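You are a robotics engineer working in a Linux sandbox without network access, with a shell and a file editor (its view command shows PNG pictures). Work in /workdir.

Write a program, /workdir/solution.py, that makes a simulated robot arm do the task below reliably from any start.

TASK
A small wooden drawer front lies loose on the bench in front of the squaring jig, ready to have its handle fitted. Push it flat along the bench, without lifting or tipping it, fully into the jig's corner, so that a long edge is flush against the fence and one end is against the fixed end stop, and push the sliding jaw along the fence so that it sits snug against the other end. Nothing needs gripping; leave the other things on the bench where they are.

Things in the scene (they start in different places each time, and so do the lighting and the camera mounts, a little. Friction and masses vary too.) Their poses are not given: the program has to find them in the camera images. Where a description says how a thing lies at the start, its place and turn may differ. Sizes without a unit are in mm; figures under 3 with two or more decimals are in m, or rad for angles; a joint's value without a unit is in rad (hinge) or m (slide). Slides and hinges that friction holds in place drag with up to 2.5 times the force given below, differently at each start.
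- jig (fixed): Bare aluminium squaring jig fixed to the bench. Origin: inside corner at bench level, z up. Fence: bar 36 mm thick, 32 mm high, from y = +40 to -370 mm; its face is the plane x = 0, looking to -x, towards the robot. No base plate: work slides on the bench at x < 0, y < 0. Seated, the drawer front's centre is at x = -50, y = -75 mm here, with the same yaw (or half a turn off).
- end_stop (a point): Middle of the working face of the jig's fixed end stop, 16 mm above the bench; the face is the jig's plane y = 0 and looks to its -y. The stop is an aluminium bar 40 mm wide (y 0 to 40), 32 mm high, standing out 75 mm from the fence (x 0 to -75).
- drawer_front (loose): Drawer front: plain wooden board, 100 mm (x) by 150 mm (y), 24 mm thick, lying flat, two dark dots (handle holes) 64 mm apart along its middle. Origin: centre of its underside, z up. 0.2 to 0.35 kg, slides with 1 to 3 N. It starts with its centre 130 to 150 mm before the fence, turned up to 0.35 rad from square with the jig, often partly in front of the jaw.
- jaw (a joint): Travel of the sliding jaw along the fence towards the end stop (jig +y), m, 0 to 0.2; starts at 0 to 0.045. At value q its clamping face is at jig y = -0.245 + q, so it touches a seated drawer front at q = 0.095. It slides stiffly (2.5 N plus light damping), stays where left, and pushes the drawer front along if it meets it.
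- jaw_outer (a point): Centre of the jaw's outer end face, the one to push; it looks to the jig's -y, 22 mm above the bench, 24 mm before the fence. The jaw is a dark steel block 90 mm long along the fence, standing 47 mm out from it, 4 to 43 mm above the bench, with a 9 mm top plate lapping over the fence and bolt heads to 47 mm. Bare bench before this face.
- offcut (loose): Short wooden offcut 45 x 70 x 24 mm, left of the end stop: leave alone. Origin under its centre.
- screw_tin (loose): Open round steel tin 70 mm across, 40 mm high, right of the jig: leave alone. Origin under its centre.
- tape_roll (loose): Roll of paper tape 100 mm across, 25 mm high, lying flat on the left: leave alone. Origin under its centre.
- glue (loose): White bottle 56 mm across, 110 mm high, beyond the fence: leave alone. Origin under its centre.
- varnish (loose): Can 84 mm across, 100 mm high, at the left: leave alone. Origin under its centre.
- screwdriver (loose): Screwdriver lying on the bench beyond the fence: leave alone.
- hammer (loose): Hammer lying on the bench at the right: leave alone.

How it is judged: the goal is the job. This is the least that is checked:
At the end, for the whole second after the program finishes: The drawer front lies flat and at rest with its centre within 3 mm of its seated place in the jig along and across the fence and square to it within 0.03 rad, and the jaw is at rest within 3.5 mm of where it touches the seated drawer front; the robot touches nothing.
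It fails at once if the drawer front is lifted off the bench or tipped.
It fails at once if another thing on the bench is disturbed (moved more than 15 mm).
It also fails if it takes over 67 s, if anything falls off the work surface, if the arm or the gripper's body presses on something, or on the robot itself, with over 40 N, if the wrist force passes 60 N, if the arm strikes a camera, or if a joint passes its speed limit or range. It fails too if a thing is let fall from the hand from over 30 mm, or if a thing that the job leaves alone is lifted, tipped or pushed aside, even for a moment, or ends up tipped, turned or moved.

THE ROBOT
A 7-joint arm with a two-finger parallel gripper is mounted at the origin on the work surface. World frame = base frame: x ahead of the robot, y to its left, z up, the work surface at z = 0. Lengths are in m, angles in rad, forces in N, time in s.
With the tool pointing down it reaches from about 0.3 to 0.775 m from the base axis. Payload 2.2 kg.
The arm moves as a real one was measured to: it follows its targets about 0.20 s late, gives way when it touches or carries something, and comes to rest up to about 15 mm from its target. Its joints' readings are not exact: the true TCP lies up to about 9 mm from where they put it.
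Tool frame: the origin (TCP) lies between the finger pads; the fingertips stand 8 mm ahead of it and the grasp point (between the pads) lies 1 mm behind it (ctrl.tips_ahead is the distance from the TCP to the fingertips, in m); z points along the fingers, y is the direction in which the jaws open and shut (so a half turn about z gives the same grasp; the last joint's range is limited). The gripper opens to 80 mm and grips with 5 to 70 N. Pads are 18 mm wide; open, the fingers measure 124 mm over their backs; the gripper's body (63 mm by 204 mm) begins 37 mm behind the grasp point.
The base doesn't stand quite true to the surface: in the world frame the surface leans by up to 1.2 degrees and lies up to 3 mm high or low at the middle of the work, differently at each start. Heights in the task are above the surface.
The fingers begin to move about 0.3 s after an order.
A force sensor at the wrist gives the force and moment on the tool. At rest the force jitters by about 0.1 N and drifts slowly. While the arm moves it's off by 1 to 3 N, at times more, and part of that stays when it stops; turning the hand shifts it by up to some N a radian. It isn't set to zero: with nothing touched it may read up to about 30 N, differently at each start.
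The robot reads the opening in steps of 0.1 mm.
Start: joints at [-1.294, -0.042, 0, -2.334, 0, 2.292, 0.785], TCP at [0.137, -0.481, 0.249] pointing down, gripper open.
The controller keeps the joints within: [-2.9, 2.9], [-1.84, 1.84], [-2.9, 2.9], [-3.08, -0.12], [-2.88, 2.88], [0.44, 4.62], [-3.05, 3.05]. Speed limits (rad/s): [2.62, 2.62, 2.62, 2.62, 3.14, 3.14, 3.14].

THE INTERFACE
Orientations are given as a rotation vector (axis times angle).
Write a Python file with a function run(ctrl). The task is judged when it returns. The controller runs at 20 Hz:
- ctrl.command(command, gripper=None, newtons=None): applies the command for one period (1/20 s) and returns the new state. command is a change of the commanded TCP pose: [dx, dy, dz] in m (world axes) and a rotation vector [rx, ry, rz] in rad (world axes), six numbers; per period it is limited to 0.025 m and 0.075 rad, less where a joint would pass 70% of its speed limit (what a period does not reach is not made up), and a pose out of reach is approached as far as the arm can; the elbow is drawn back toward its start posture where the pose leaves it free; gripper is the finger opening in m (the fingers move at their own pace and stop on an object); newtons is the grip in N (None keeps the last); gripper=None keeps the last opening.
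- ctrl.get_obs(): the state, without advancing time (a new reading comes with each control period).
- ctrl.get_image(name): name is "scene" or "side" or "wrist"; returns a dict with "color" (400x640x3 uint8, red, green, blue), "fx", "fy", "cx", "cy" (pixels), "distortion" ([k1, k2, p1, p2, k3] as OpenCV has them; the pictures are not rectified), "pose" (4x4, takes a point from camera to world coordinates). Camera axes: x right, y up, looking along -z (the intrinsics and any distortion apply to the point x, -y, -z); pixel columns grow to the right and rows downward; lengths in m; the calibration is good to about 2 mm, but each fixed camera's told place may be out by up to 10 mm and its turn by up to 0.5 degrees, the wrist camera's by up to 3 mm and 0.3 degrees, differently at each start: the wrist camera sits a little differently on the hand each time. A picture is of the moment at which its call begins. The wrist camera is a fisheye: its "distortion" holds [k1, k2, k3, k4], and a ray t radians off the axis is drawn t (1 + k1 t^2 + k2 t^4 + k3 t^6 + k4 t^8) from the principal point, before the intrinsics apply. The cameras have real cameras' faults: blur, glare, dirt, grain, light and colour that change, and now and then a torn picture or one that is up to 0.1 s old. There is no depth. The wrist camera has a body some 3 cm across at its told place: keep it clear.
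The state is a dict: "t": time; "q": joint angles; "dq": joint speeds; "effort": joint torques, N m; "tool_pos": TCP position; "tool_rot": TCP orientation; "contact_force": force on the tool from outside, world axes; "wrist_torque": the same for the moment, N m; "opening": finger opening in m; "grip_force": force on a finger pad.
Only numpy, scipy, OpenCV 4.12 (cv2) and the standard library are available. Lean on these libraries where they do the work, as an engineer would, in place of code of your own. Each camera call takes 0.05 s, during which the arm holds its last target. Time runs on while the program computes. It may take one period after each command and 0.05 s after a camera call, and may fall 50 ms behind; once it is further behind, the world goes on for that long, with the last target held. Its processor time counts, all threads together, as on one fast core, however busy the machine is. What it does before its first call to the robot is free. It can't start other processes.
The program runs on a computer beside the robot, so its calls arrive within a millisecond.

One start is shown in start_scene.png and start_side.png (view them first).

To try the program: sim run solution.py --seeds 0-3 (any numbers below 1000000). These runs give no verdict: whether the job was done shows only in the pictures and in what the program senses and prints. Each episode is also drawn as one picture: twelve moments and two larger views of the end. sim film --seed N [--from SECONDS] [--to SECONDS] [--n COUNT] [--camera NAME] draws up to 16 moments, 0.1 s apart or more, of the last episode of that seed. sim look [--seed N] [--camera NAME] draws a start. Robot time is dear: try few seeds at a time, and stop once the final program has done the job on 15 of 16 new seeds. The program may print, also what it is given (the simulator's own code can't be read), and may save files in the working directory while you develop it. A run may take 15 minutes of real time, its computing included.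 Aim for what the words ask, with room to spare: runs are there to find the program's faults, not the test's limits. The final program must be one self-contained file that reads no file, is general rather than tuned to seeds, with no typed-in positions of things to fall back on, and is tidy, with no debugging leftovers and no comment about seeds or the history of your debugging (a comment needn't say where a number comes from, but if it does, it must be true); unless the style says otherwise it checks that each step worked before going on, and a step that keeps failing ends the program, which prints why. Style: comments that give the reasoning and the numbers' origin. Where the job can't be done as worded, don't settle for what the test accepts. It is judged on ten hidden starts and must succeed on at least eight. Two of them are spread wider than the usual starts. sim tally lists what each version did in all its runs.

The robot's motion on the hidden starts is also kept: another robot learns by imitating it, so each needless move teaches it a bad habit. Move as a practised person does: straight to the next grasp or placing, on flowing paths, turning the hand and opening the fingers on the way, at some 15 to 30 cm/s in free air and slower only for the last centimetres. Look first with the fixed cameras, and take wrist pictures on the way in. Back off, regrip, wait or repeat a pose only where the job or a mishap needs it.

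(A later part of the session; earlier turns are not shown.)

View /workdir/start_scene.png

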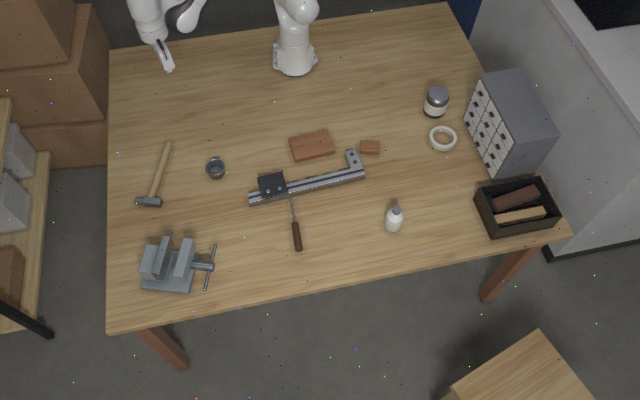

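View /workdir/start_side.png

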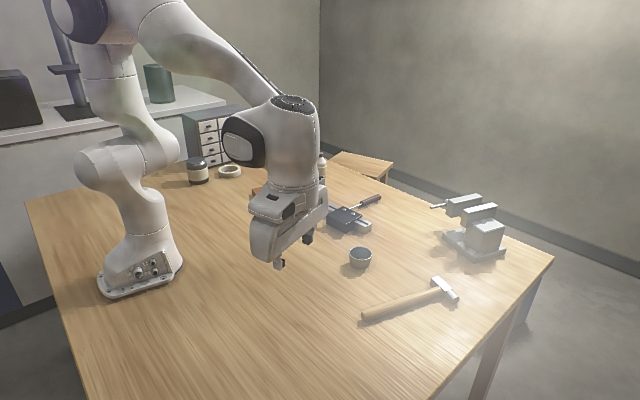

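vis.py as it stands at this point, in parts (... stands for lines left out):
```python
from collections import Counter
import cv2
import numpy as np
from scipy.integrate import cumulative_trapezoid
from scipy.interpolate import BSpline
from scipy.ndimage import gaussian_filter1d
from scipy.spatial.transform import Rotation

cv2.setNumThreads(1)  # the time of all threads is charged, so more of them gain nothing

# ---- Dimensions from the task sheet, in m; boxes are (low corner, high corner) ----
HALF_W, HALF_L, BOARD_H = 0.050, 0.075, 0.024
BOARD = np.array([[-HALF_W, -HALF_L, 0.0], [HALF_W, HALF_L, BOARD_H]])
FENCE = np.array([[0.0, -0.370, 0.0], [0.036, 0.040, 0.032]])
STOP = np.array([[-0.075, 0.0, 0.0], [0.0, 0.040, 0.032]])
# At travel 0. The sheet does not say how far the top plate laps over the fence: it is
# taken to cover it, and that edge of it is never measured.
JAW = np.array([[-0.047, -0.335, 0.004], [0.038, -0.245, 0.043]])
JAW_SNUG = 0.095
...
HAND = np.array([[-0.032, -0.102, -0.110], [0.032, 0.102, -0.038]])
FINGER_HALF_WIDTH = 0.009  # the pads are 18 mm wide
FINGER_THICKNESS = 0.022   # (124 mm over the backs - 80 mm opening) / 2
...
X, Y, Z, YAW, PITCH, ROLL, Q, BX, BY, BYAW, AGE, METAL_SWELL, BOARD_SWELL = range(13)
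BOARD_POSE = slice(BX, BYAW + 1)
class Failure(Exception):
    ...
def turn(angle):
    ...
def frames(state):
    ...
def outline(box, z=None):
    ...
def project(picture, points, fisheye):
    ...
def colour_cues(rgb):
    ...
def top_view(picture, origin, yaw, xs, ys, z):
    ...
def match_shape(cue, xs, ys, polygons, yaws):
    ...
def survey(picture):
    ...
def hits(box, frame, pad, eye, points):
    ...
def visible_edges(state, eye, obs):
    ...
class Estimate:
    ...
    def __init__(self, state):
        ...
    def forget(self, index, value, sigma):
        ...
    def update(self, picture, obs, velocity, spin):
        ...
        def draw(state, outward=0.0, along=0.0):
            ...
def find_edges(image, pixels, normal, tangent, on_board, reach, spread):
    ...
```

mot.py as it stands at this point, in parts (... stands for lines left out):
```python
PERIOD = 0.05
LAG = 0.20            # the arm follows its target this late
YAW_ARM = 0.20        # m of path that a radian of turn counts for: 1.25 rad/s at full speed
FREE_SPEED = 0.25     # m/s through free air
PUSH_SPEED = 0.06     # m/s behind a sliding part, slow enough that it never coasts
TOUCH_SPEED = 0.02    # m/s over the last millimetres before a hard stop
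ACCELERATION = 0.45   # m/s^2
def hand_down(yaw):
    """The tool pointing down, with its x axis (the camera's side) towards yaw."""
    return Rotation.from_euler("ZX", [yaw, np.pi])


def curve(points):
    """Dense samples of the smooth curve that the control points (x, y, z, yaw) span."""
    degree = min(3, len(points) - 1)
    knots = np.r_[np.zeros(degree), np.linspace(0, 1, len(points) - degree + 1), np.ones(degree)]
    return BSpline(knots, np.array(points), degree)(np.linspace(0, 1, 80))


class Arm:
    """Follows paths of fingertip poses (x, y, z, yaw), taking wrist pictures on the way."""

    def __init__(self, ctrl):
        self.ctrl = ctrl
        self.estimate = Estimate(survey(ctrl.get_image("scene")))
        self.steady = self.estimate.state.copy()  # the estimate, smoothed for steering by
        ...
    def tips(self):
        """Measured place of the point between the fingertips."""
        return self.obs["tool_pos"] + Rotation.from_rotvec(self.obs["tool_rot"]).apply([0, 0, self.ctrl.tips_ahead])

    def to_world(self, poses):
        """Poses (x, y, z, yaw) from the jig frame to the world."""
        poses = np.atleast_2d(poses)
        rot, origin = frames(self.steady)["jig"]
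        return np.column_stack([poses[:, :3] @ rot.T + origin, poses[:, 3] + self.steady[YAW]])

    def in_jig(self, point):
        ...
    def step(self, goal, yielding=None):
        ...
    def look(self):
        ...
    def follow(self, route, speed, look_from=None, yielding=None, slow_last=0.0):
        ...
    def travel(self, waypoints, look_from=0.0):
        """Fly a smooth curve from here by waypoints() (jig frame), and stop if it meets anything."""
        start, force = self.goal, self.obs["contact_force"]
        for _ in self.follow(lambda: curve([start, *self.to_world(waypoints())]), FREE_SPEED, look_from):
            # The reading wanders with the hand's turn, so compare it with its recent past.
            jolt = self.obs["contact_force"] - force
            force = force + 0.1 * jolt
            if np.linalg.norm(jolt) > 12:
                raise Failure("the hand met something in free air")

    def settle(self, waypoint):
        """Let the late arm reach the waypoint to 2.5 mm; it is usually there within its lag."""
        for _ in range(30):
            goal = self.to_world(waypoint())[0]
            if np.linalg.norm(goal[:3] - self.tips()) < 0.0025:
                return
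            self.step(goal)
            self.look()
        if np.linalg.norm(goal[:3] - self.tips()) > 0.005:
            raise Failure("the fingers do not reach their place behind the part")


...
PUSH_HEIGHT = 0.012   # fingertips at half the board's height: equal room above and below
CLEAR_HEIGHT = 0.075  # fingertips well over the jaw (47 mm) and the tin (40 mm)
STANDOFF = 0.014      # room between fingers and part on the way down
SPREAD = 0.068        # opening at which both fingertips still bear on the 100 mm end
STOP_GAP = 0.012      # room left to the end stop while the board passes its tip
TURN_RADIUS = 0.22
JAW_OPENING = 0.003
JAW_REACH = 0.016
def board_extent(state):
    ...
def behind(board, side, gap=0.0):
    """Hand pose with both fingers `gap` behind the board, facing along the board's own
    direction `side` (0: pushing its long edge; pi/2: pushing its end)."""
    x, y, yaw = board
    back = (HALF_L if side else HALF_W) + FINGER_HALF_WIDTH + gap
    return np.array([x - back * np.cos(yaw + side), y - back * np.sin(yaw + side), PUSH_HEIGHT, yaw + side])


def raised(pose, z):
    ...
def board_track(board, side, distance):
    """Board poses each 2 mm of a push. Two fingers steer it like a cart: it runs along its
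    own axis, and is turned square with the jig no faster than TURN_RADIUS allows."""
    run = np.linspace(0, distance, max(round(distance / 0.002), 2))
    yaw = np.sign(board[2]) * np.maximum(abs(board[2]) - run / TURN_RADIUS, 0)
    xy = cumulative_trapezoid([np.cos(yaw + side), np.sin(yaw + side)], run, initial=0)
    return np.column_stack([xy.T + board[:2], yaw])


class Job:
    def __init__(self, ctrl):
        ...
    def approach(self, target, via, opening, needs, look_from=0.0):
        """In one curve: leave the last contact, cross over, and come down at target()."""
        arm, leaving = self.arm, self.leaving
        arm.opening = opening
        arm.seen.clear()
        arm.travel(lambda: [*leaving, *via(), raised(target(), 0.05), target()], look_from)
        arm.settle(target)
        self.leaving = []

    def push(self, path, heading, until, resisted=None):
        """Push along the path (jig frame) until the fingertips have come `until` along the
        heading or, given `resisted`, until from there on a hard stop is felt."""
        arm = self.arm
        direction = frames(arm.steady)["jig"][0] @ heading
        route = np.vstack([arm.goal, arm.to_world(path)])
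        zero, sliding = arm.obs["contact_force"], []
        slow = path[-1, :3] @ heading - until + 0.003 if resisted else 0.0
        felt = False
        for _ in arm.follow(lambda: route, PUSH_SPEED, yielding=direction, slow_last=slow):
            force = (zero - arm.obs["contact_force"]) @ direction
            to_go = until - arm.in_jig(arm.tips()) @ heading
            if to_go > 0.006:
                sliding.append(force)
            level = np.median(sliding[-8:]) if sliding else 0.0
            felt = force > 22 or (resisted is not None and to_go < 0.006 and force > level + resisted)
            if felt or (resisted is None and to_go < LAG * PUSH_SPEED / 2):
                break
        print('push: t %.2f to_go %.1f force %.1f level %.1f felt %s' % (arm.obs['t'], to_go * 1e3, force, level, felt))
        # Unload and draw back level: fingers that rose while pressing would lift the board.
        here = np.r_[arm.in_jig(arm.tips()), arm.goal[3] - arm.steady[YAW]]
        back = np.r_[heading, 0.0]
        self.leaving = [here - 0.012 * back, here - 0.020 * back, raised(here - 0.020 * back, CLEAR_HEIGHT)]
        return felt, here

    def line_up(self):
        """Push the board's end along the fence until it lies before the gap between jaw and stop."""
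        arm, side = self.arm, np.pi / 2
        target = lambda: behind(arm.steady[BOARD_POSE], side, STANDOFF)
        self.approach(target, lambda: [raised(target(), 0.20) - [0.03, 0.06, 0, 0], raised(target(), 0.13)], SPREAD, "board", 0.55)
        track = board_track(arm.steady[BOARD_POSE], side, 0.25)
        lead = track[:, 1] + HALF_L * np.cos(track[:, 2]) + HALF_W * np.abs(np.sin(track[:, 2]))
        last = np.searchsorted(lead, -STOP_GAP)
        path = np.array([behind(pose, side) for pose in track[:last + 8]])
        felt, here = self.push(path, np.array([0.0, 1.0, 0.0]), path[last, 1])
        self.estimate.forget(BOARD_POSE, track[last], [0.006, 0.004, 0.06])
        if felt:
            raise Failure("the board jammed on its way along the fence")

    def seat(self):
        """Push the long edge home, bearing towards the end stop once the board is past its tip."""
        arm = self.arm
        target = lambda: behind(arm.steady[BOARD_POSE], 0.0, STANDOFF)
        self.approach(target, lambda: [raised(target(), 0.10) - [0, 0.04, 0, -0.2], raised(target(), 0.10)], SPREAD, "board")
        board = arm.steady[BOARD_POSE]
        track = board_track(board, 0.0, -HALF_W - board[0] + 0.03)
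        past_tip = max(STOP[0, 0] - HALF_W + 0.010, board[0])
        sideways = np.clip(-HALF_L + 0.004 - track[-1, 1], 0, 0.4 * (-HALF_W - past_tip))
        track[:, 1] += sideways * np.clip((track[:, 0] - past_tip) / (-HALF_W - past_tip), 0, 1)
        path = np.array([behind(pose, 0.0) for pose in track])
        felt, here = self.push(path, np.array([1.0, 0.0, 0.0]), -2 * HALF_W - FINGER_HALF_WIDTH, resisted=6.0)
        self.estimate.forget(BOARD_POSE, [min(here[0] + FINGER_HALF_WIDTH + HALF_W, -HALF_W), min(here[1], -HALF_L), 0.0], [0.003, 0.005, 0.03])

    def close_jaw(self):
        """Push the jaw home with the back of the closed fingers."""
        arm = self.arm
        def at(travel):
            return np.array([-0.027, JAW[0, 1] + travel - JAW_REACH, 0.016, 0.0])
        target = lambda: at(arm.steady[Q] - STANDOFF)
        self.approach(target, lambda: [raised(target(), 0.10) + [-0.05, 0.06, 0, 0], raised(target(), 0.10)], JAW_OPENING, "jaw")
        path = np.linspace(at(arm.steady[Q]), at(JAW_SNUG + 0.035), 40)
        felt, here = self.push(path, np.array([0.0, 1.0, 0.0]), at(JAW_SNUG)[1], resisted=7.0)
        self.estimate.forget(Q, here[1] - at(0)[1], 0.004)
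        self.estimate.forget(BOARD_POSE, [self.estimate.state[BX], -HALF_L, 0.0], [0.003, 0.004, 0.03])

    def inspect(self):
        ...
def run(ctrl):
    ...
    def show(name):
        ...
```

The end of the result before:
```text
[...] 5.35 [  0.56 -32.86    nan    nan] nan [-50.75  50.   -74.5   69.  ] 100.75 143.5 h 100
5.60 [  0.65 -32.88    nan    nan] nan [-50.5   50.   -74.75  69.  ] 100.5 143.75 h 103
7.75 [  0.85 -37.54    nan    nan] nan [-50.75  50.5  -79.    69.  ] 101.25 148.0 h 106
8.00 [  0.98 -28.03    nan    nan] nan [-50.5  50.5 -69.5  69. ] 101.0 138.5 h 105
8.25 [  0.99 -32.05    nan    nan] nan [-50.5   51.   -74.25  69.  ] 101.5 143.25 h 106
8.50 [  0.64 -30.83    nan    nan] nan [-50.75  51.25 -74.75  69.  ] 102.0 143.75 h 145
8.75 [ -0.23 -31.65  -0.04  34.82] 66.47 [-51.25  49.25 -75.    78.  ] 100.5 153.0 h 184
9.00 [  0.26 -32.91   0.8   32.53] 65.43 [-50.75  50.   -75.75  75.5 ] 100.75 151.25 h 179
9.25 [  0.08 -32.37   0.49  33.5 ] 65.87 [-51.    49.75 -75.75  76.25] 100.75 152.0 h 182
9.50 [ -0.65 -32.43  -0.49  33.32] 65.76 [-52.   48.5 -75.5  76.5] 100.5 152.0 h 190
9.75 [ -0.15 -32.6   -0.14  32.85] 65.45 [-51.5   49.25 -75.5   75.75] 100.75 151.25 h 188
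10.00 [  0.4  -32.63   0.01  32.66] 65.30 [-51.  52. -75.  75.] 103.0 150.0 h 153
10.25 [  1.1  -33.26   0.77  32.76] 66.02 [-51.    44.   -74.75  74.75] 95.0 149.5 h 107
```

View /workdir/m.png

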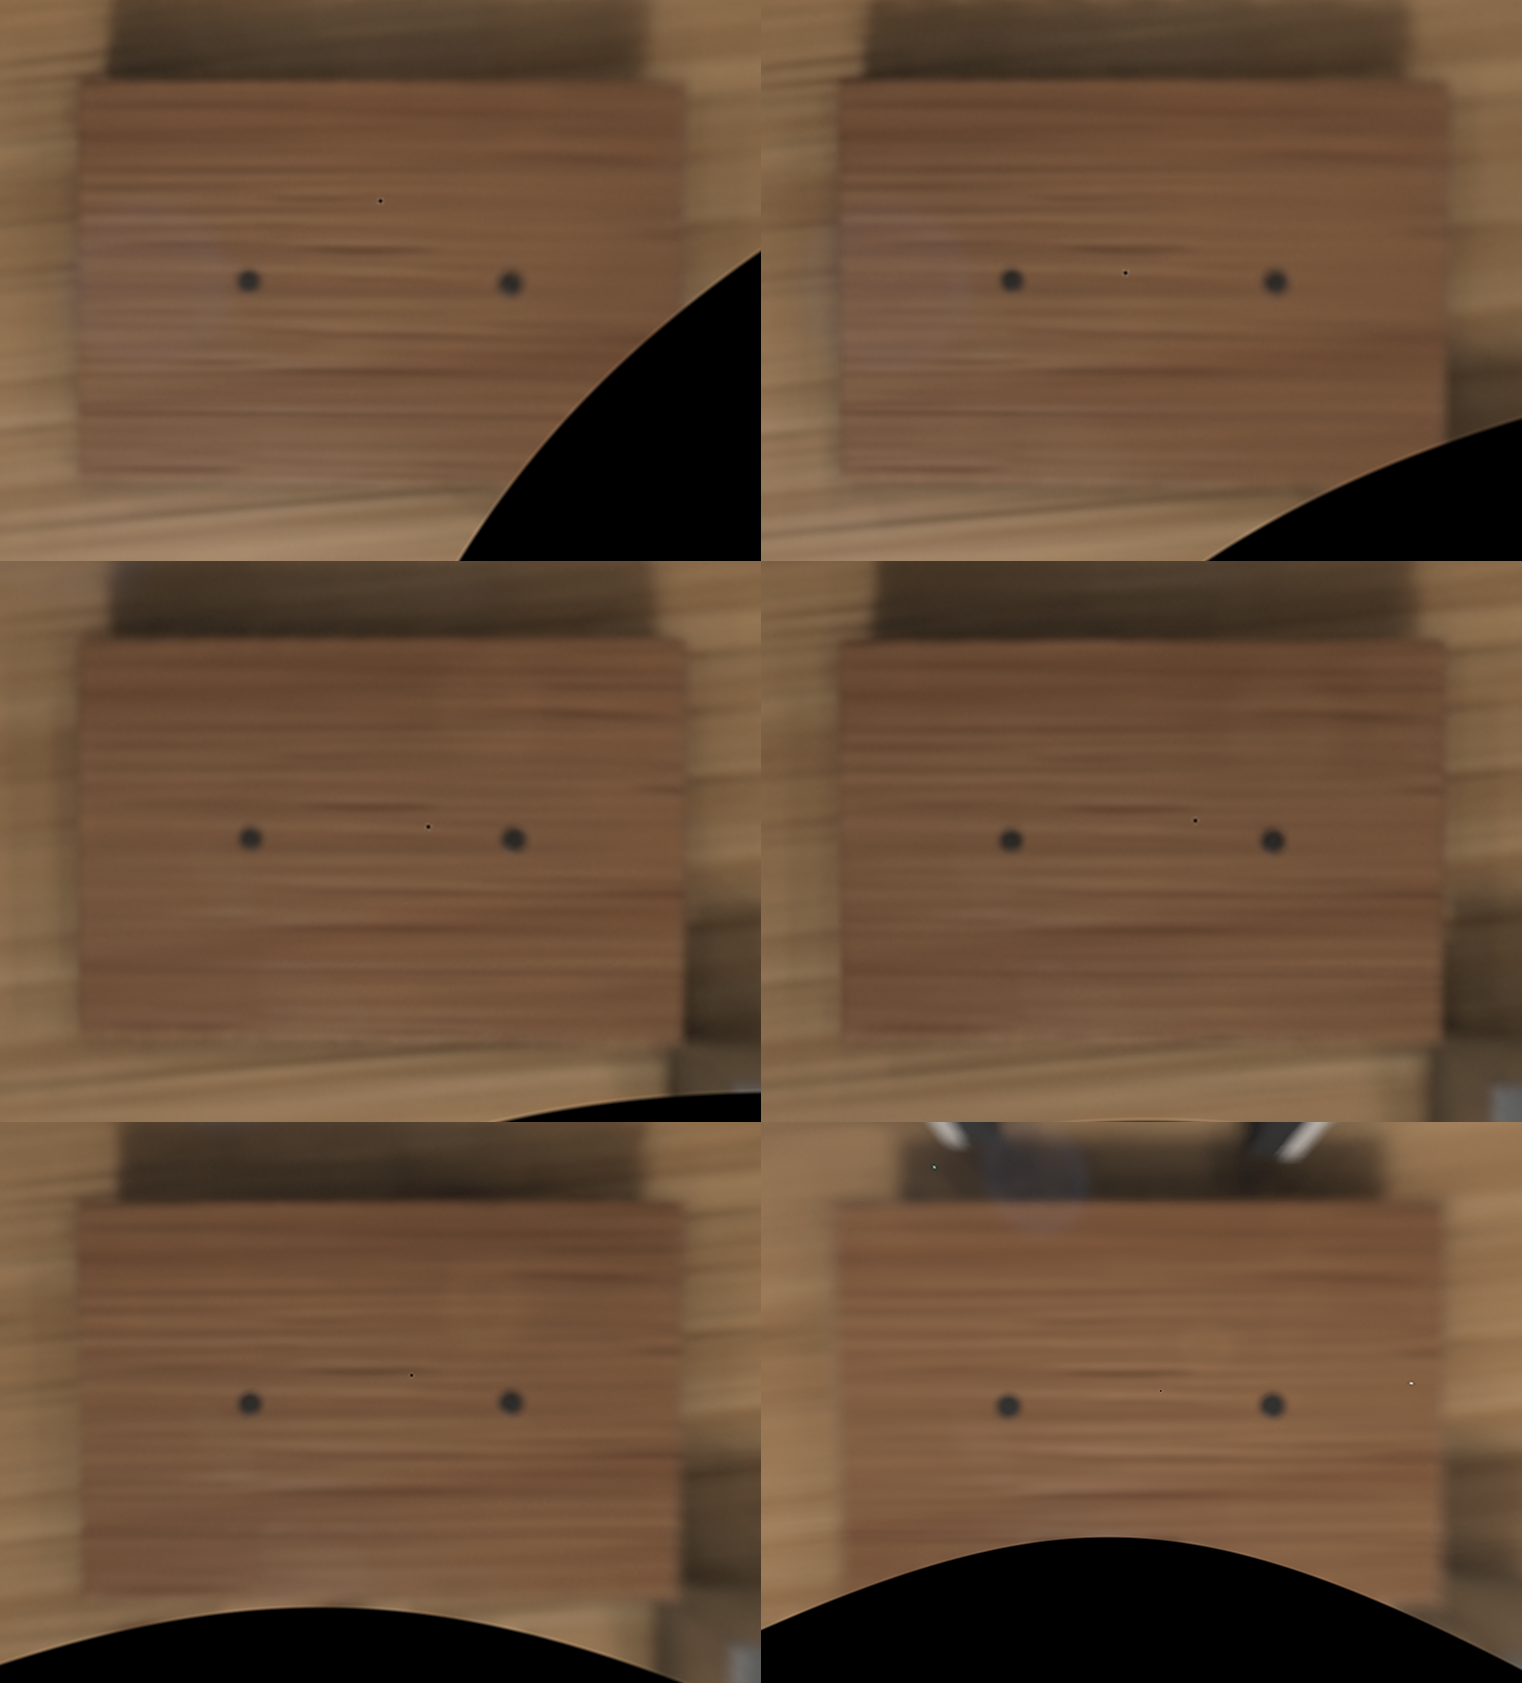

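```bash
cd /workdir; cat > ba2.py <<'E'
import pickle,sys,glob,vis
from vis import *
from scipy.optimize import least_squares
np.set_printoptions(precision=2,suppress=True,linewidth=220)
def seqs():
    for f in sorted(glob.glob('d/f_*')):
        log,ims=pickle.load(open(f,'rb'));U=[]
        for n,o,im in ims:
            if n!='wrist' or o['t']<5:continue
            pr=[l[2] for l in log if l[2]['t']<o['t']-.01][-1];dt=o['t']-pr['t']
            U.append(dict(im=im,o=o,v=(o['tool_pos']-pr['tool_pos'])/dt,w=(Rotation.from_rotvec(o['tool_rot'])*Rotation.from_rotvec(pr['tool_rot']).inv()).as_rotvec()/dt))
        yield f,ims[0][2],U
    L=pickle.load(open('d/r_146192.pkl','rb'));yield 'r',L['scene'][0],[u for u in L['upd'] if u['o']['t']<7]
S=list(seqs())
for h in (24,22,21,20):
  vis.BOARD[1,2]=h/1e3;print(h)
  for f,sc,U in S:
    e=Estimate(survey(sc));n=0
    for u in U: n+=sum(e.update(u['im'],u['o'],u['v'],u['w']).values())
    print(f,e.state[:10]*1e3,e.state[11:],n)
E
python3 ba2.py | grep -v scores
```

```text
24
d/f_142866.pkl [ 576.61  199.22    8.57  -52.72  -36.08   15.61   14.14 -132.47 -188.4   208.04] [ 0.1  -0.69] 738
d/f_143824.pkl [ 685.03  177.83    4.19   36.54  -28.99   -0.7     5.89 -144.32 -140.08  175.78] [ 0.42 -0.49] 465
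d/f_145787.pkl [ 629.12  126.6     5.43  -43.22  -22.6    11.19    2.94 -141.14 -148.18 -322.89] [-0.02 -0.9 ] 657
d/f_146192.pkl [ 676.31  223.87    8.03  -82.23  -34.58   12.56   27.69 -133.58 -169.68 -176.14] [ 0.15 -1.12] 432
d/f_147274.pkl [ 597.65  221.71    7.82  -16.33  -17.8     1.08   44.99 -137.77 -122.64  124.18] [ 0.16 -0.65] 629
d/f_148209.pkl [ 662.53  118.02    5.05  -88.3    -8.2    -4.55   28.74 -143.81 -108.25  248.82] [ 0.58 -0.49] 523
r [ 679.42  226.38    5.05 -108.45  -40.27   -9.23   27.13 -136.37 -170.38 -143.69] [ 2.29 -0.06] 627
22
d/f_142866.pkl [ 576.05  199.17    8.83  -52.49  -30.38   15.11   14.52 -131.94 -188.09  207.93] [ 0.08 -0.47] 739
d/f_143824.pkl [ 682.95  178.3     5.67   37.71  -25.11    1.1     5.82 -142.89 -140.26  175.67] [ 0.38 -0.16] 470
d/f_145787.pkl [ 627.79  126.42    6.62  -42.08  -17.39   12.82    3.62 -139.99 -147.73 -324.47] [-0.01 -0.77] 660
d/f_146192.pkl [ 675.19  223.93    8.72  -82.01  -30.4    12.38   27.58 -132.56 -169.68 -176.7 ] [ 0.1  -0.87] 423
d/f_147274.pkl [ 597.03  221.39    8.07  -14.01  -13.32    2.85   45.43 -137.2  -121.83  123.87] [ 0.25 -0.37] 621
d/f_148209.pkl [ 660.71  118.62    6.59  -86.5    -4.77   -2.84   28.9  -142.25 -108.61  247.11] [ 0.61 -0.3 ] 513
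r [ 678.38  227.3     5.58 -108.12  -32.25   -9.64   26.83 -135.28 -171.01 -144.02] [2.37 0.14] 650
21
d/f_142866.pkl [ 575.93  199.14    8.88  -52.76  -27.86   14.72   14.61 -131.81 -188.07  209.  ] [ 0.09 -0.38] 736
d/f_143824.pkl [ 681.48  178.68    6.55   39.21  -24.55    1.7     5.74 -141.8  -140.42  173.44] [ 0.35 -0.02] 470
d/f_145787.pkl [ 627.14  126.28    7.21  -41.51  -14.97   13.65    3.95 -139.45 -147.5  -325.56] [-0.  -0.7] 659
d/f_146192.pkl [ 674.57  224.01    9.01  -81.43  -28.15   12.43   27.44 -131.94 -169.83 -177.17] [ 0.08 -0.82] 425
d/f_147274.pkl [ 596.7   221.24    8.09  -12.59  -10.91    3.49   45.61 -136.99 -121.44  123.41] [ 0.29 -0.3 ] 620
d/f_148209.pkl [ 659.52  119.36    7.5   -85.49   -2.89   -2.36   28.92 -141.43 -108.98  246.36] [ 0.59 -0.14] 510
r [ 677.78  227.44    5.96 -107.85  -28.14   -9.18   26.66 -134.72 -171.13 -144.08] [2.4  0.22] 654
20
d/f_142866.pkl [ 575.91  199.22    8.78  -53.48  -25.41   13.41   14.62 -131.62 -188.18  209.93] [ 0.1  -0.24] 724
d/f_143824.pkl [ 680.59  178.79    7.27   39.72  -22.37    2.74    5.85 -141.15 -140.35  172.37] [0.36 0.09] 469
d/f_145787.pkl [ 626.47  126.24    7.8   -40.96  -12.68   14.34    4.26 -138.81 -147.29 -325.83] [ 0.   -0.64] 664
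d/f_146192.pkl [ 674.41  223.94    9.11  -81.74  -26.14   12.34   27.46 -131.64 -169.83 -176.76] [ 0.07 -0.69] 432
d/f_147274.pkl [ 596.37  221.08    8.2   -11.35   -8.61    4.29   45.82 -136.73 -121.    123.28] [ 0.32 -0.19] 622
d/f_148209.pkl [ 658.63  119.83    8.25  -84.4    -1.33   -1.35   28.87 -140.69 -109.16  246.12] [ 0.58 -0.05] 506
r [ 677.09  227.88    6.35 -107.05  -23.83   -8.7    26.62 -134.1  -171.41 -144.7 ] [2.44 0.28] 654
```

```bash
cd /workdir; cat > sid.py <<'E'
import pickle,glob,numpy as np
from scipy.spatial.transform import Rotation as R
np.set_printoptions(precision=4,suppress=True,linewidth=220)
A=[0,0,0,.0825,-.0825,0,.088];D=[.333,0,.316,0,.384,0,0];AL=np.array([0,-1,1,1,-1,1,1])*np.pi/2
def fk(q):
    T=np.eye(4);Z=[];O=[]
    for a,d,al,t in zip(A,D,AL,q):
        ca,sa,c,s=np.cos(al),np.sin(al),np.cos(t),np.sin(t)
        T=T@np.array([[c,-s,0,a],[s*ca,c*ca,-sa,-d*sa],[s*sa,c*sa,ca,d*ca],[0,0,0,1]]);Z.append(T[:3,2]);O.append(T[:3,3])
    p=T[:3,3]+T[:3,2]*(.107+.1034+0.0)
    return p,T[:3,:3]@R.from_euler('z',-np.pi/4).as_matrix(),np.vstack([np.array([np.cross(z,p-o) for z,o in zip(Z,O)]).T,np.array(Z).T])
def down(y): return R.from_euler('z',y)*R.from_euler('x',np.pi)
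if __name__=='__main__':
  for f in sorted(glob.glob('d/f_*'))[:4]:
    log,_=pickle.load(open(f,'rb'))
    print(fk(log[50][2]['q'])[0]-log[50][2]['tool_pos'])
    X=[];Y=[]
    for i in range(1,len(log)-1):
        p,y,o=log[i];J=fk(o['q'])[2]
        e=np.r_[p-o['tool_pos'],(down(y)*R.from_rotvec(o['tool_rot']).inv()).as_rotvec()]
        dq=o['dq'];dd=(log[i+1][2]['dq']-log[i-1][2]['dq'])/(log[i+1][2]['t']-log[i-1][2]['t'])
        if np.abs(dq).max()<.1: continue
        W=np.array([1,1,1,.3,.3,.1])
        X.append(W[:,None]*np.hstack([J*dq,J*np.tanh(dq/.02),J*dd]));Y.append(W*e)
    X=np.vstack(X);Y=np.concatenate(Y);c=np.linalg.lstsq(X,Y,rcond=None)[0];print(c.reshape(3,7),(Y-X@c).reshape(-1,6).std(0))
  for p,y,o in log[:60:2]: print(o['t'],o['dq'],o['effort'])
E
python3 sid.py
```

```text
[ 0.     -0.      0.0008]
[[0.1477 0.287  0.179  0.2798 0.0241 0.2955 0.1934]
 [0.0061 0.0111 0.0062 0.0056 0.0339 0.0187 0.0235]
 [0.0097 0.0206 0.0144 0.0109 0.0109 0.0044 0.0092]] [0.0033 0.0031 0.0028 0.0024 0.0027 0.0013]
[ 0.     -0.      0.0008]
[[0.1481 0.2894 0.1828 0.2796 0.0211 0.2967 0.1938]
 [0.006  0.0102 0.0056 0.0056 0.0341 0.0189 0.0229]
 [0.0105 0.0196 0.014  0.0101 0.011  0.005  0.009 ]] [0.0033 0.0031 0.0028 0.0025 0.0026 0.0013]
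[ 0.     -0.      0.0008]
[[0.1478 0.2864 0.1817 0.2786 0.0234 0.2977 0.1929]
 [0.0059 0.0108 0.006  0.0057 0.034  0.0185 0.0237]
 [0.0099 0.0205 0.0141 0.0104 0.0106 0.0043 0.0089]] [0.0034 0.0031 0.0028 0.0025 0.0025 0.0013]
[ 0.     -0.      0.0008]
[[0.1473 0.2876 0.1801 0.2756 0.0168 0.2966 0.1926]
 [0.0062 0.0107 0.0062 0.0064 0.0346 0.0186 0.0242]
 [0.01   0.0203 0.0143 0.0105 0.0105 0.0037 0.0089]] [0.0034 0.0032 0.0029 0.0025 0.0026 0.0013]
0.15 [-0.0028 -0.0026 -0.0011  0.0008 -0.0009 -0.0028 -0.0024] [ -0.2279 -26.3237  -0.2881  20.7558   0.4917   2.2579   0.0035]
0.25 [-0.0031 -0.0008  0.004  -0.0007  0.0005  0.0011 -0.0007] [  0.0165 -26.2968  -0.0394  20.5356   0.5065   2.2064   0.0749]
0.35 [-0.0003  0.0002  0.039  -0.0189  0.0005  0.0006 -0.0007] [  0.6337 -26.4337   0.3519  19.9491   0.6538   2.2503   0.3776]
0.45 [ 0.0357  0.001   0.0733 -0.0651  0.0002  0.0006  0.1238] [  1.1753 -27.1031   0.7496  19.758    0.7537   2.5276   0.4606]
0.6 [ 0.1168 -0.0208  0.1273 -0.1458 -0.0018  0.0394  0.2882] [  0.3736 -28.2195  -0.0679  20.2087   0.8107   3.0576   0.3792]
0.7 [ 0.1246 -0.0527  0.118  -0.1671  0.0024  0.0863  0.311 ] [  0.387  -28.0278   0.0388  19.809    0.9346   3.0232   0.4356]
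0.8 [ 0.1491 -0.0995  0.1639 -0.2448 -0.0001  0.129   0.4192] [  1.0575 -27.4469   0.5912  19.4679   1.1359   2.9717   0.4542]
0.9 [ 0.2055 -0.1275  0.2125 -0.3035 -0.0022  0.1653  0.5352] [  1.0021 -26.7549   0.4522  19.4026   1.4027   2.9972   0.4585]
1.05 [ 0.2692 -0.1323  0.2547 -0.3228 -0.0034  0.1815  0.6134] [ -0.8059 -25.6387  -1.4796  19.798    1.7845   3.0298   0.3255]
1.15 [ 0.2284 -0.1152  0.2107 -0.2657  0.0439  0.1618  0.5324] [ -0.2885 -24.72    -0.9491  19.288    1.8235   3.0348   0.4167]
1.25 [ 0.2456 -0.0867  0.2531 -0.2587  0.0773  0.1879  0.6122] [  0.9427 -23.8814   0.0561  18.8506   1.7582   2.9945   0.429 ]
1.35 [ 0.3119 -0.0473  0.3033 -0.248   0.0833  0.2088  0.716 ] [  0.8758 -23.3472  -0.1523  18.7438   1.7393   3.0251   0.4321]
1.5 [ 0.3633 -0.0003  0.3117 -0.1894  0.0469  0.1975  0.7529] [ -1.2903 -22.8409  -2.3705  18.8049   1.759    3.0442   0.2749]
1.6 [ 0.2801  0.0002  0.2283 -0.1307  0.0373  0.1587  0.6357] [ -0.6624 -21.8185  -1.6645  18.4507   1.7663   3.1034   0.3902]
1.7 [ 0.2827  0.0043  0.2503 -0.1056  0.016   0.1596  0.7049] [  0.652  -20.3506  -0.5895  18.1673   1.7069   3.0806   0.4357]
1.8 [ 0.3304  0.0587  0.2651 -0.0549  0.0004  0.1621  0.7777] [  0.4998 -19.5223  -0.8301  17.9565   1.5257   3.0767   0.4091]
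1.95 [ 0.351   0.1516  0.2184 -0.0012 -0.0045  0.1643  0.712 ] [ -1.348  -20.0303  -2.4375  18.0207   0.9718   3.0222   0.2663]
2.05 [ 0.2571  0.1422  0.1306  0.0009 -0.0016  0.1448  0.5491] [ -0.7844 -20.1747  -1.7588  18.6434   0.5129   3.1159   0.3912]
2.15 [ 0.2581  0.1641  0.0995  0.0113 -0.0008  0.1555  0.542 ] [  0.2311 -20.3819  -0.7747  19.3236  -0.2289   3.1161   0.3868]
2.25 [ 0.2892  0.1907  0.0676  0.0741 -0.0259  0.1094  0.5312] [  0.0762 -20.8866  -0.7506  19.2647  -0.7624   3.1419   0.3937]
2.4 [ 0.2646  0.1849  0.0012  0.112  -0.0912  0.054   0.4248] [ -1.0111 -21.8842  -1.2182  18.7172  -0.6297   3.1232   0.3065]
2.5 [ 0.1531  0.1433 -0.0003  0.091  -0.0616  0.0269  0.272 ] [ -0.624  -22.2896  -1.2968  18.6777  -0.7031   3.1453   0.3759]
2.6 [ 0.1128  0.106  -0.0079  0.0715 -0.0467  0.0171  0.1836] [ -0.2616 -22.6482  -1.69    18.5571  -0.7098   3.1203   0.3588]
2.7 [ 0.1216  0.0642 -0.0813  0.0423 -0.0137  0.0064  0.0722] [ -0.3124 -22.9873  -1.68    18.51    -0.7296   3.1405   0.3614]
2.85 [ 0.1046  0.0175 -0.1148  0.0188  0.0004 -0.0003 -0.0012] [  0.0378 -23.1065  -1.0102  18.5294  -0.7271   3.1254   0.3737]
2.95 [ 0.08    0.0081 -0.0945  0.0026  0.0008 -0.0002 -0.0006] [  0.3325 -23.1368  -0.9701  18.5425  -0.7168   3.0953   0.355 ]
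3.05 [ 0.1032  0.0003 -0.1047 -0.0008 -0.0011  0.0017  0.0011] [  0.363  -23.1998  -0.9305  18.5379  -0.6951   3.1008   0.355 ]
3.15 [ 0.1081  0.0002 -0.1106 -0.0011  0.0006  0.0004  0.0006] [  0.2803 -23.3109  -0.973   18.529   -0.6417   3.1055   0.3669]
3.4 [ 0.047  -0.0024 -0.0428 -0.0013 -0.     -0.0037  0.    ] [  0.0842 -23.552   -1.0257  18.5542  -0.5826   3.1195   0.3689]
3.5 [ 0.049  -0.002  -0.0444  0.0027 -0.0003  0.0015 -0.0022] [  0.5159 -23.5854  -0.8931  18.3388  -0.6667   3.0965   0.1088]
```

```bash
cd /workdir; cat > plant.py <<'E'
import pickle,glob,numpy as np
from sid import *
Q0=np.array([-1.294,-0.042,0,-2.334,0,2.292,0.785])
class Plant:
    tips_ahead=.008
    def __init__(s,P):
        s.a,s.b,s.c=P[:7],P[7:14],P[14:21];s.n=P[21];s.dl=P[22]
        s.q=Q0.copy();s.qt=Q0.copy();s.dq=np.zeros(7);s.p,s.R,_=fk(Q0);s.t=0;s.qf=Q0.copy()
    def adv(s):
        h=.005
        for k in range(10):
            s.qf+=(s.qt-s.qf)*h/(h+s.dl)
            v=s.c*s.dq/h+s.qf-s.q
            s.dq=np.sign(v)*np.maximum(abs(v)-s.b,0)/(s.c/h+s.a);s.q=s.q+h*s.dq
        s.t+=.05
    def get_obs(s):
        p,Rm,_=fk(s.q);return dict(t=s.t,q=s.q,dq=s.dq,tool_pos=p,tool_rot=R.from_matrix(Rm).as_rotvec(),contact_force=np.zeros(3),opening=.08)
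    def command(s,c,gripper=None,newtons=None):
        s.p=s.p+c[:3];s.R=R.from_rotvec(c[3:]).as_matrix()@s.R
        for k in range(2):
            p,Rm,J=fk(s.qt);Jp=np.linalg.pinv(J)
            s.qt=s.qt+Jp@np.r_[s.p-p,R.from_matrix(s.R@Rm.T).as_rotvec()]+(k==0)*s.n*.05*(np.eye(7)-Jp@J)@(Q0-s.qt)
        s.adv();return s.get_obs()
def replay(P,log):
    s=Plant(P);p0=log[0][2]['tool_pos'];E=[];pp=p0;y0=-1.294;s.t=log[0][2]['t']-.05
    for p,y,o in log:
        while s.t<o['t']-.06:s.adv()
        m=s.command(np.r_[p-pp,0,0,y-y0]);pp=p;y0=y
        E.append(np.r_[(m['tool_pos']-o['tool_pos']),.15*(R.from_rotvec(m['tool_rot'])*R.from_rotvec(o['tool_rot']).inv()).as_rotvec(),.05*(m['q']-o['q'])])
    return np.array(E)
if __name__=='__main__':
    from scipy.optimize import least_squares
    log=pickle.load(open('d/f_146192.pkl','rb'))[0]
    P=np.array([.15,.28,.18,.28,.1,.29,.19,.006,.011,.006,.006,.03,.019,.023,.01,.02,.014,.01,.01,.005,.009,1,.01])
    r=least_squares(lambda x:np.r_[replay(P*np.exp(x),log).ravel(),x*.002],np.zeros(23),diff_step=None,max_nfev=12)
    P=P*np.exp(r.x);print(P[:21].reshape(3,7),P[21:],replay(P,log).std(0));np.save('P.npy',P)
    print(replay(P,pickle.load(open('d/f_142866.pkl','rb'))[0]).std(0))
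E
OMP_NUM_THREADS=1 python3 plant.py
```

```text
[[0.18   0.264  0.1631 0.2453 0.1784 0.3558 0.1975]
 [0.0075 0.0165 0.004  0.0135 0.0265 0.01   0.0277]
 [0.0235 0.0285 0.0121 0.0227 0.006  0.0045 0.0146]] [0.4542 0.0118] [0.0012 0.0024 0.0017 0.0009 0.001  0.0017 0.0066 0.0007 0.0068 0.0003 0.003  0.0004 0.0023]
[0.0012 0.0024 0.0017 0.0009 0.001  0.0017 0.0066 0.0007 0.0068 0.0003 0.003  0.0003 0.0023]
```

```bash
cd /workdir; python3 - <<'E'
s=open('vis.py').read()
s=s.replace("BOARD = np.array([[-HALF_W, -HALF_L, 0.0], [HALF_W, HALF_L, BOARD_H]])",
"# Measured against the two dots in wrist pictures, the board's outline lies about 2.5 mm\n# below its top.\nBOARD = np.array([[-HALF_W, -HALF_L, 0.0], [HALF_W, HALF_L, BOARD_H - 0.0025]])")
open('vis.py','w').write(s)
E
cat > mot.py <<'E'


# ======================================================================================
# Moving
# ======================================================================================

PERIOD = 0.05
FREE_SPEED = 0.25     # m/s through free air
PUSH_SPEED = 0.07     # m/s behind a sliding part; friction stops it within a millimetre
TOUCH_SPEED = 0.025   # m/s over the last millimetres before a hard stop
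ACCELERATION = 0.5    # m/s^2
YAW_ARM = 0.22        # m of path that a radian of turn counts for: under 1.2 rad/s, which the
                      # limit of 0.075 rad a period allows even with pictures in between
SMOOTHING = 14.0      # rad/s, of the critically damped filter that rounds the path's corners

# Modified Denavit-Hartenberg rows (a, d, alpha) of a Franka arm, and its flange-to-TCP
# length; they reproduce this arm's TCP readings to a millimetre.
LINKS = [(0, 0.333, 0), (0, 0, -np.pi / 2), (0, 0.316, np.pi / 2), (0.0825, 0, np.pi / 2),
         (-0.0825, 0.384, -np.pi / 2), (0, 0, np.pi / 2), (0.088, 0.107 + 0.1034, np.pi / 2)]
# Fitted to recorded free moves: a joint trails its target by
# LAG * speed + INERTIA * acceleration + FRICTION * sign(speed).
JOINT_LAG = np.array([0.17, 0.26, 0.17, 0.25, 0.15, 0.29, 0.19])
JOINT_INERTIA = np.array([0.015, 0.022, 0.012, 0.015, 0.008, 0.005, 0.011])
JOINT_FRICTION = np.array([0.006, 0.012, 0.004, 0.008, 0.025, 0.012, 0.022])


def jacobian(q):
    """TCP velocity and spin (6 rows, world axes) per joint speed."""
    rot, point, axes, origins = np.eye(3), np.zeros(3), [], []
    for (a, d, alpha), angle in zip(LINKS, q):
        point = point + a * rot[:, 0]
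        rot = rot @ Rotation.from_euler("XZ", [alpha, angle]).as_matrix()
        point = point + d * rot[:, 2]
        axes.append(rot[:, 2])
        origins.append(point)
    return np.vstack([np.cross(axes, point - np.array(origins)).T, np.transpose(axes)])


def hand_down(yaw):
    """The tool pointing down, with its x axis (the camera's side) towards yaw."""
    return Rotation.from_euler("ZX", [yaw, np.pi])


def curve(points):
    """Dense samples of the smooth curve that the control points (x, y, z, yaw) span."""
    degree = min(3, len(points) - 1)
    knots = np.r_[np.zeros(degree), np.linspace(0, 1, len(points) - degree + 1), np.ones(degree)]
    return BSpline(knots, np.array(points), degree)(np.linspace(0, 1, 80))


def slowing(distance):
    """The speed from which TOUCH_SPEED is reached over the distance. It brakes at half the
    acceleration, since braking happens near things."""
    return np.sqrt(TOUCH_SPEED ** 2 + ACCELERATION * max(distance, 0))


class Arm:
    """Follows paths of fingertip poses (x, y, z, yaw), taking wrist pictures on the way."""

    def __init__(self, ctrl, estimate):
        self.ctrl, self.estimate = ctrl, estimate
        self.steady = estimate.state.copy()  # the estimate, smoothed for steering by
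        self.obs = ctrl.get_obs()
        self.sent = self.obs["tool_pos"].copy(), Rotation.from_rotvec(self.obs["tool_rot"])
        axis = self.sent[1].apply([1, 0, 0])
        self.goal = np.r_[self.tips(), np.arctan2(axis[1], axis[0])]
        self.due, self.rate, self.clock = self.goal.copy(), np.zeros(4), self.obs["t"]
        self.trim = np.zeros(6)
        self.opening = None
        self.next_picture = 0.0

    def tips(self):
        """Measured place of the point between the fingertips."""
        return self.obs["tool_pos"] + Rotation.from_rotvec(self.obs["tool_rot"]).apply([0, 0, self.ctrl.tips_ahead])

    def to_world(self, poses):
        """Poses (x, y, z, yaw) from the jig frame to the world."""
        poses = np.atleast_2d(poses)
        rot, origin = frames(self.steady)["jig"]
        return np.column_stack([poses[:, :3] @ rot.T + origin, poses[:, 3] + self.steady[YAW]])

    def here(self):
        """The fingertips' pose in the jig frame."""
        rot, origin = frames(self.steady)["jig"]
        return np.r_[(self.tips() - origin) @ rot, self.due[3] - self.steady[YAW]]

    def halt(self):
        """Make the present place the goal, which takes the load off a contact."""
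        self.goal = np.r_[self.tips(), self.due[3]]
        self.due, self.rate = self.goal.copy(), np.zeros(4)

    def step(self, goal, look=False, yielding=None):
        """One control period towards the goal, and a wrist picture if one is wanted and due.

        Left alone the arm trails by centimetres and sticks up to 15 mm off, too much for a
        24 mm board. So the target leads by what the joints will trail, and the rest is fed
        back, except along `yielding`, where a contact is meant to hold the hand back."""
        look = look and self.obs["t"] >= self.next_picture
        error = np.r_[self.due[:3] - self.tips(),
                      (hand_down(self.due[3]) * Rotation.from_rotvec(self.obs["tool_rot"]).inv()).as_rotvec()]
        if yielding is not None:
            error[:3] -= yielding * (error[:3] @ yielding)
        span = 2 * PERIOD if look else PERIOD  # the arm holds this target through the picture
        limit = np.repeat([0.008, 0.03], 3)
        self.trim = np.clip(self.trim + KI * span * error, -limit, limit)

        due, rate, tick = self.due, self.rate, 0.005
        for _ in range(round(span / tick)):
            rate = rate + tick * SMOOTHING * (SMOOTHING * (goal - due) - 2 * rate)
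            due = due + tick * rate
        middle, speed, speeding = (due + self.due) / 2, (due - self.due) / span, (rate - self.rate) / span
        self.goal, self.due, self.rate = goal, due, rate

        jac = jacobian(self.obs["q"])
        to_joints = np.linalg.pinv(jac)[:, [0, 1, 2, 5]]
        dq = to_joints @ speed
        lead = jac @ (JOINT_LAG * dq + JOINT_INERTIA * (to_joints @ speeding) + JOINT_FRICTION * np.tanh(dq / 0.03))
        offset = lead + self.trim + KP * error
        shift = middle[:3] + [0, 0, self.ctrl.tips_ahead] + offset[:3] - self.sent[0]
        swing = (Rotation.from_rotvec(offset[3:]) * hand_down(middle[3]) * self.sent[1].inv()).as_rotvec()
        # Keep within the controller's limits per period, so that `sent` stays its true target.
        shift *= min(1.0, 0.024 / (np.linalg.norm(shift) + 1e-12))
        swing *= min(1.0, 0.074 / (np.linalg.norm(swing) + 1e-12))
        self.sent = self.sent[0] + shift, Rotation.from_rotvec(swing) * self.sent[1]
        self.obs = self.ctrl.command(np.r_[shift, swing], gripper=self.opening, newtons=40)
        if look:
            self.next_picture = self.obs["t"] + 0.24
            self.estimate.update(self.ctrl.get_image("wrist"), self.obs, *np.split(jac @ self.obs["dq"], 2))
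            self.obs = self.ctrl.get_obs()
        self.steady += 0.25 * (self.estimate.state - self.steady)

    def follow(self, route, speed, look_from=np.inf, yielding=None):
        """Run along route() at up to speed(), yielding after each step. Both are asked afresh
        each time, so the path bends to the newest estimate."""
        index, pace = 0.0, 0.0
        while True:
            path = route()
            nodes = np.arange(len(path))
            run_up = np.r_[0, np.cumsum(np.linalg.norm(np.diff(path, axis=0) * [1, 1, 1, YAW_ARM], axis=1) + 1e-9)]
            done = np.interp(index, nodes, run_up)
            look = done >= look_from * run_up[-1] and self.obs["t"] >= self.next_picture
            span = 2 * PERIOD if look else PERIOD
            pace = min(speed(), pace + ACCELERATION * span, slowing(run_up[-1] - done))
            done += pace * span
            index = np.interp(done, run_up, nodes)
            self.step(np.array([np.interp(index, nodes, column) for column in path.T]), look, yielding)
            yield
            if done >= run_up[-1]:
                return

    def travel(self, waypoints, look_from=0.0):
        """Fly a smooth curve from here by waypoints() (jig frame), and stop if it meets anything."""
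        start, force = self.goal, self.obs["contact_force"]
        for _ in self.follow(lambda: curve([start, *self.to_world(waypoints())]), lambda: FREE_SPEED, look_from):
            # The reading wanders with the hand's turn, so compare it with its recent past.
            jolt = self.obs["contact_force"] - force
            force = force + 0.1 * jolt
            if np.linalg.norm(jolt) > 15:
                raise Failure("the hand met something in free air")

    def settle(self, waypoint):
        """Make sure that the fingers are within 4 mm of the waypoint; usually they already are."""
        for _ in range(40):
            goal = self.to_world(waypoint())[0]
            if np.linalg.norm(goal[:3] - self.tips()) < 0.004:
                return
            self.step(goal, look=True)
        raise Failure("the fingers do not reach their place behind the part")
KP, KI = 1.0, 3.0
E
cat > job.py <<'E'


# ======================================================================================
# The job
# ======================================================================================

PUSH_HEIGHT = 0.013   # fingertips at half the board's height: equal room above and below
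CLEAR_HEIGHT = 0.075  # fingertips well over the jaw (47 mm) and the tin (40 mm)
STANDOFF = 0.014      # room between fingers and part on the way down
SPREAD = 0.068        # opening at which both fingertips still bear on the 100 mm end
STOP_GAP = 0.012      # room left to the end stop while the board passes its tip
TURN_RADIUS = 0.22
JAW_OPENING = 0.003
JAW_REACH = 0.016


def behind(board, side, gap=0.0):
    """Hand pose with both fingers `gap` behind the board, facing along the board's own
    direction `side` (0: pushing its long edge; pi/2: pushing its end)."""
    x, y, yaw = board
    back = (HALF_L if side else HALF_W) + FINGER_HALF_WIDTH + gap
    return np.array([x - back * np.cos(yaw + side), y - back * np.sin(yaw + side), PUSH_HEIGHT, yaw + side])


def raised(pose, z):
    return np.array([pose[0], pose[1], z, pose[3]])


def board_track(board, side, distance):
    """Board poses each 2 mm of a push. Two fingers steer it like a cart: it runs along its
    own axis, and is turned square with the jig no faster than TURN_RADIUS allows."""
    run = np.linspace(0, distance, max(round(distance / 0.002), 2))
    yaw = np.sign(board[2]) * np.maximum(abs(board[2]) - run / TURN_RADIUS, 0)
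    xy = cumulative_trapezoid([np.cos(yaw + side), np.sin(yaw + side)], run, initial=0)
    return np.column_stack([xy.T + board[:2], yaw])


class Job:
    def __init__(self, ctrl):
        self.estimate = Estimate(survey(ctrl.get_image("scene")))
        self.arm = Arm(ctrl, self.estimate)
        self.leaving = []  # waypoints that take the fingers clear of what they last pushed

    def approach(self, target, via, opening, needs, look_from=0.0):
        """In one curve: leave the last contact, cross over, and come down at target()."""
        arm, leaving = self.arm, self.leaving
        arm.opening = opening
        arm.travel(lambda: [*leaving, *via(), raised(target(), 0.05), target()], look_from)
        arm.settle(target)
        self.leaving = []

    def push(self, path, heading, home=None, resisted=None):
        arm = self.arm
        direction = frames(arm.steady)["jig"][0] @ heading
        route = np.vstack([arm.goal, arm.to_world(path)])
        zero, sliding = arm.obs["contact_force"], [0.0]
        to_go = lambda: np.inf if home is None else home - arm.here()[:3] @ heading
        speed = lambda: min(PUSH_SPEED, slowing(to_go() - 0.010))
        felt = False
        for _ in arm.follow(lambda: route, speed, yielding=None if home is None else direction):
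            force = (zero - arm.obs["contact_force"]) @ direction
            level = np.median(sliding[-8:])
            if to_go() > 0.006:
                sliding.append(force)
            felt = force > 20 or (to_go() <= 0.006 and force > level + resisted)
            if felt:
                break
        print('push: t %.2f to_go %.1f force %.1f level %.1f felt %s' % (arm.obs['t'], to_go() * 1e3, force, level, felt))
        if home is None and not felt:
            arm.settle(lambda: path[-1])
        # Unload and draw back level: fingers that rose while pressing would lift the board.
        arm.halt()
        here, back = arm.here(), np.r_[heading, 0.0]
        self.leaving = [here - 0.008 * back, here - 0.016 * back, raised(here - 0.016 * back, CLEAR_HEIGHT)]
        return felt, here

    def line_up(self):
        """Push the board's end along the fence until it lies before the gap between jaw and stop."""
        arm, side = self.arm, np.pi / 2
        target = lambda: behind(arm.steady[BOARD_POSE], side, STANDOFF)
        self.approach(target, lambda: [raised(target(), 0.18) - [0.03, 0.06, 0, 0], raised(target(), 0.12)], SPREAD, "board", 0.55)
        track = board_track(arm.steady[BOARD_POSE], side, 0.25)
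        lead = track[:, 1] + HALF_L * np.cos(track[:, 2]) + HALF_W * np.abs(np.sin(track[:, 2]))
        track = track[:max(np.searchsorted(lead, -STOP_GAP), 1)]
        felt, here = self.push(np.array([behind(pose, side) for pose in track]), np.array([0.0, 1.0, 0.0]))
        self.estimate.forget(BOARD_POSE, track[-1], [0.006, 0.004, 0.06])
        if felt:
            raise Failure("the board jammed on its way along the fence")

    def seat(self):
        """Push the long edge home, bearing towards the end stop once the board is past its tip."""
        arm = self.arm
        target = lambda: behind(arm.steady[BOARD_POSE], 0.0, STANDOFF)
        self.approach(target, lambda: [raised(target(), 0.09) - [0, 0.04, 0, -0.2], raised(target(), 0.09)], SPREAD, "board")
        board = arm.steady[BOARD_POSE]
        track = board_track(board, 0.0, -HALF_W - board[0] + 0.04)
        past_tip = max(STOP[0, 0] - HALF_W + 0.010, board[0])
        sideways = np.clip(-HALF_L + 0.003 - track[-1, 1], 0, 0.4 * (-HALF_W - past_tip))
        track[:, 1] += sideways * np.clip((track[:, 0] - past_tip) / (-HALF_W - past_tip), 0, 1)
        path = np.array([behind(pose, 0.0) for pose in track])
        felt, here = self.push(path, np.array([1.0, 0.0, 0.0]), -2 * HALF_W - FINGER_HALF_WIDTH, resisted=5.0)
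        self.estimate.forget(BOARD_POSE, [min(here[0] + FINGER_HALF_WIDTH + HALF_W, -HALF_W), min(here[1], -HALF_L), 0.0], [0.003, 0.005, 0.03])

    def close_jaw(self):
        """Push the jaw home with the back of the closed fingers."""
        arm = self.arm
        def at(travel):
            return np.array([-0.027, JAW[0, 1] + travel - JAW_REACH, 0.016, 0.0])
        target = lambda: at(arm.steady[Q] - STANDOFF)
        self.approach(target, lambda: [raised(target(), 0.10) + [-0.05, 0.06, 0, 0], raised(target(), 0.10)], JAW_OPENING, "jaw")
        path = np.linspace(at(arm.steady[Q]), at(JAW_SNUG + 0.05), 40)
        felt, here = self.push(path, np.array([0.0, 1.0, 0.0]), at(JAW_SNUG)[1], resisted=7.0)
        self.estimate.forget(Q, here[1] - at(0)[1], 0.004)
        self.estimate.forget(BOARD_POSE, [self.estimate.state[BX], -HALF_L, 0.0], [0.003, 0.004, 0.03])

    def inspect(self):
        arm, leaving = self.arm, self.leaving
        view = np.array([-0.07, -0.17, 0.12, 0.0])
        arm.travel(lambda: [*leaving, view])
        arm.settle(lambda: view)
        self.leaving = []


def run(ctrl):
    job = Job(ctrl)
    def show(name):
        print(name, '%.2f' % job.arm.obs['t'], (job.estimate.state[:10] * 1e3).round(1).tolist())
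    show('survey')
    job.line_up(); show('lined')
    job.seat(); show('seat')
    job.close_jaw(); show('jaw')
    job.inspect(); show('end')
E
cat > tune.py <<'E'
import numpy as np,plant,io,contextlib,sys
src=open('vis.py').read()+open('mot.py').read()+open('job.py').read()
P1=np.load('P.npy');P2=np.array([.148,.287,.18,.28,.1,.295,.193,.006,.011,.006,.006,.034,.019,.023,.01,.02,.014,.011,.011,.005,.009,1,.02])
def trial(P,kp,ki,show=False):
    G={};exec(src,G);G['KP'],G['KI']=kp,ki
    G['survey']=lambda p:np.array([.62,.2,0,-.05,0,0,.02,-.14,-.17,.25,0,0,0]);G['Estimate'].update=lambda *a:{}
    c=plant.Plant(P);c.get_image=lambda n:c.adv()
    L=[];st=G['Arm'].step
    def s(self,*a,**k): st(self,*a,**k);L.append(np.r_[self.obs['t'],self.due[2]*1e3,(self.tips()-self.due[:3])*1e3])
    G['Arm'].step=s
    with contextlib.redirect_stdout(io.StringIO()):G['run'](c)
    L=np.array(L);lo=L[:,1]<25
    print(kp,ki,'T %.1f'%L[-1,0],'low rms',np.sqrt((L[lo,2:]**2).mean(0)).round(1),'z',L[lo,4].min().round(1),L[lo,4].max().round(1),'all max',abs(L[:,2:]).max(0).round(1))
    if show: print(L[::3].round(1))
for P in (P1,P2):
    for kp,ki in ((0,0),(.5,2),(1,2),(1,4),(1.5,3),(2,4)):
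        try: trial(P,kp,ki)
        except Exception as e: print(kp,ki,e)
E
OMP_NUM_THREADS=1 python3 tune.py
```

```text
0 0 T 19.5 low rms [1.8 3.4 2.7] z -5.0 2.2 all max [ 7.  12.9  8.9]
0.5 2 T 20.1 low rms [2.2 2.7 1.8] z -5.6 2.8 all max [ 5.9 12.2  7.7]
1 2 T 20.0 low rms [1.7 2.9 1.2] z -4.5 1.8 all max [ 4.5 10.3  7.2]
1 4 T 19.8 low rms [2.8 3.9 1.2] z -5.4 3.3 all max [6.1 9.7 6.7]
1.5 3 T 19.6 low rms [1.6 2.4 0.9] z -3.3 1.7 all max [4.5 8.9 6.8]
2 4 T 19.6 low rms [1.8 2.6 0.8] z -3.4 1.6 all max [4.8 8.1 6.4]
0 0 T 20.0 low rms [2.5 3.2 2.8] z -4.9 6.6 all max [ 4.9 11.5 11. ]
0.5 2 T 20.2 low rms [1.4 2.7 1.6] z -4.1 1.4 all max [5.3 8.3 6.2]
1 2 T 19.6 low rms [1.4 2.1 1.2] z -2.9 1.2 all max [4.3 8.1 5.7]
1 4 T 19.4 low rms [1.5 2.9 1. ] z -3.0 1.7 all max [3.9 8.  5.5]
1.5 3 T 19.5 low rms [1.4 2.5 0.9] z -2.5 1.3 all max [3.6 7.  5.1]
2 4 T 19.4 low rms [1.4 2.6 0.8] z -2.5 1.2 all max [3.5 7.3 4.5]
```

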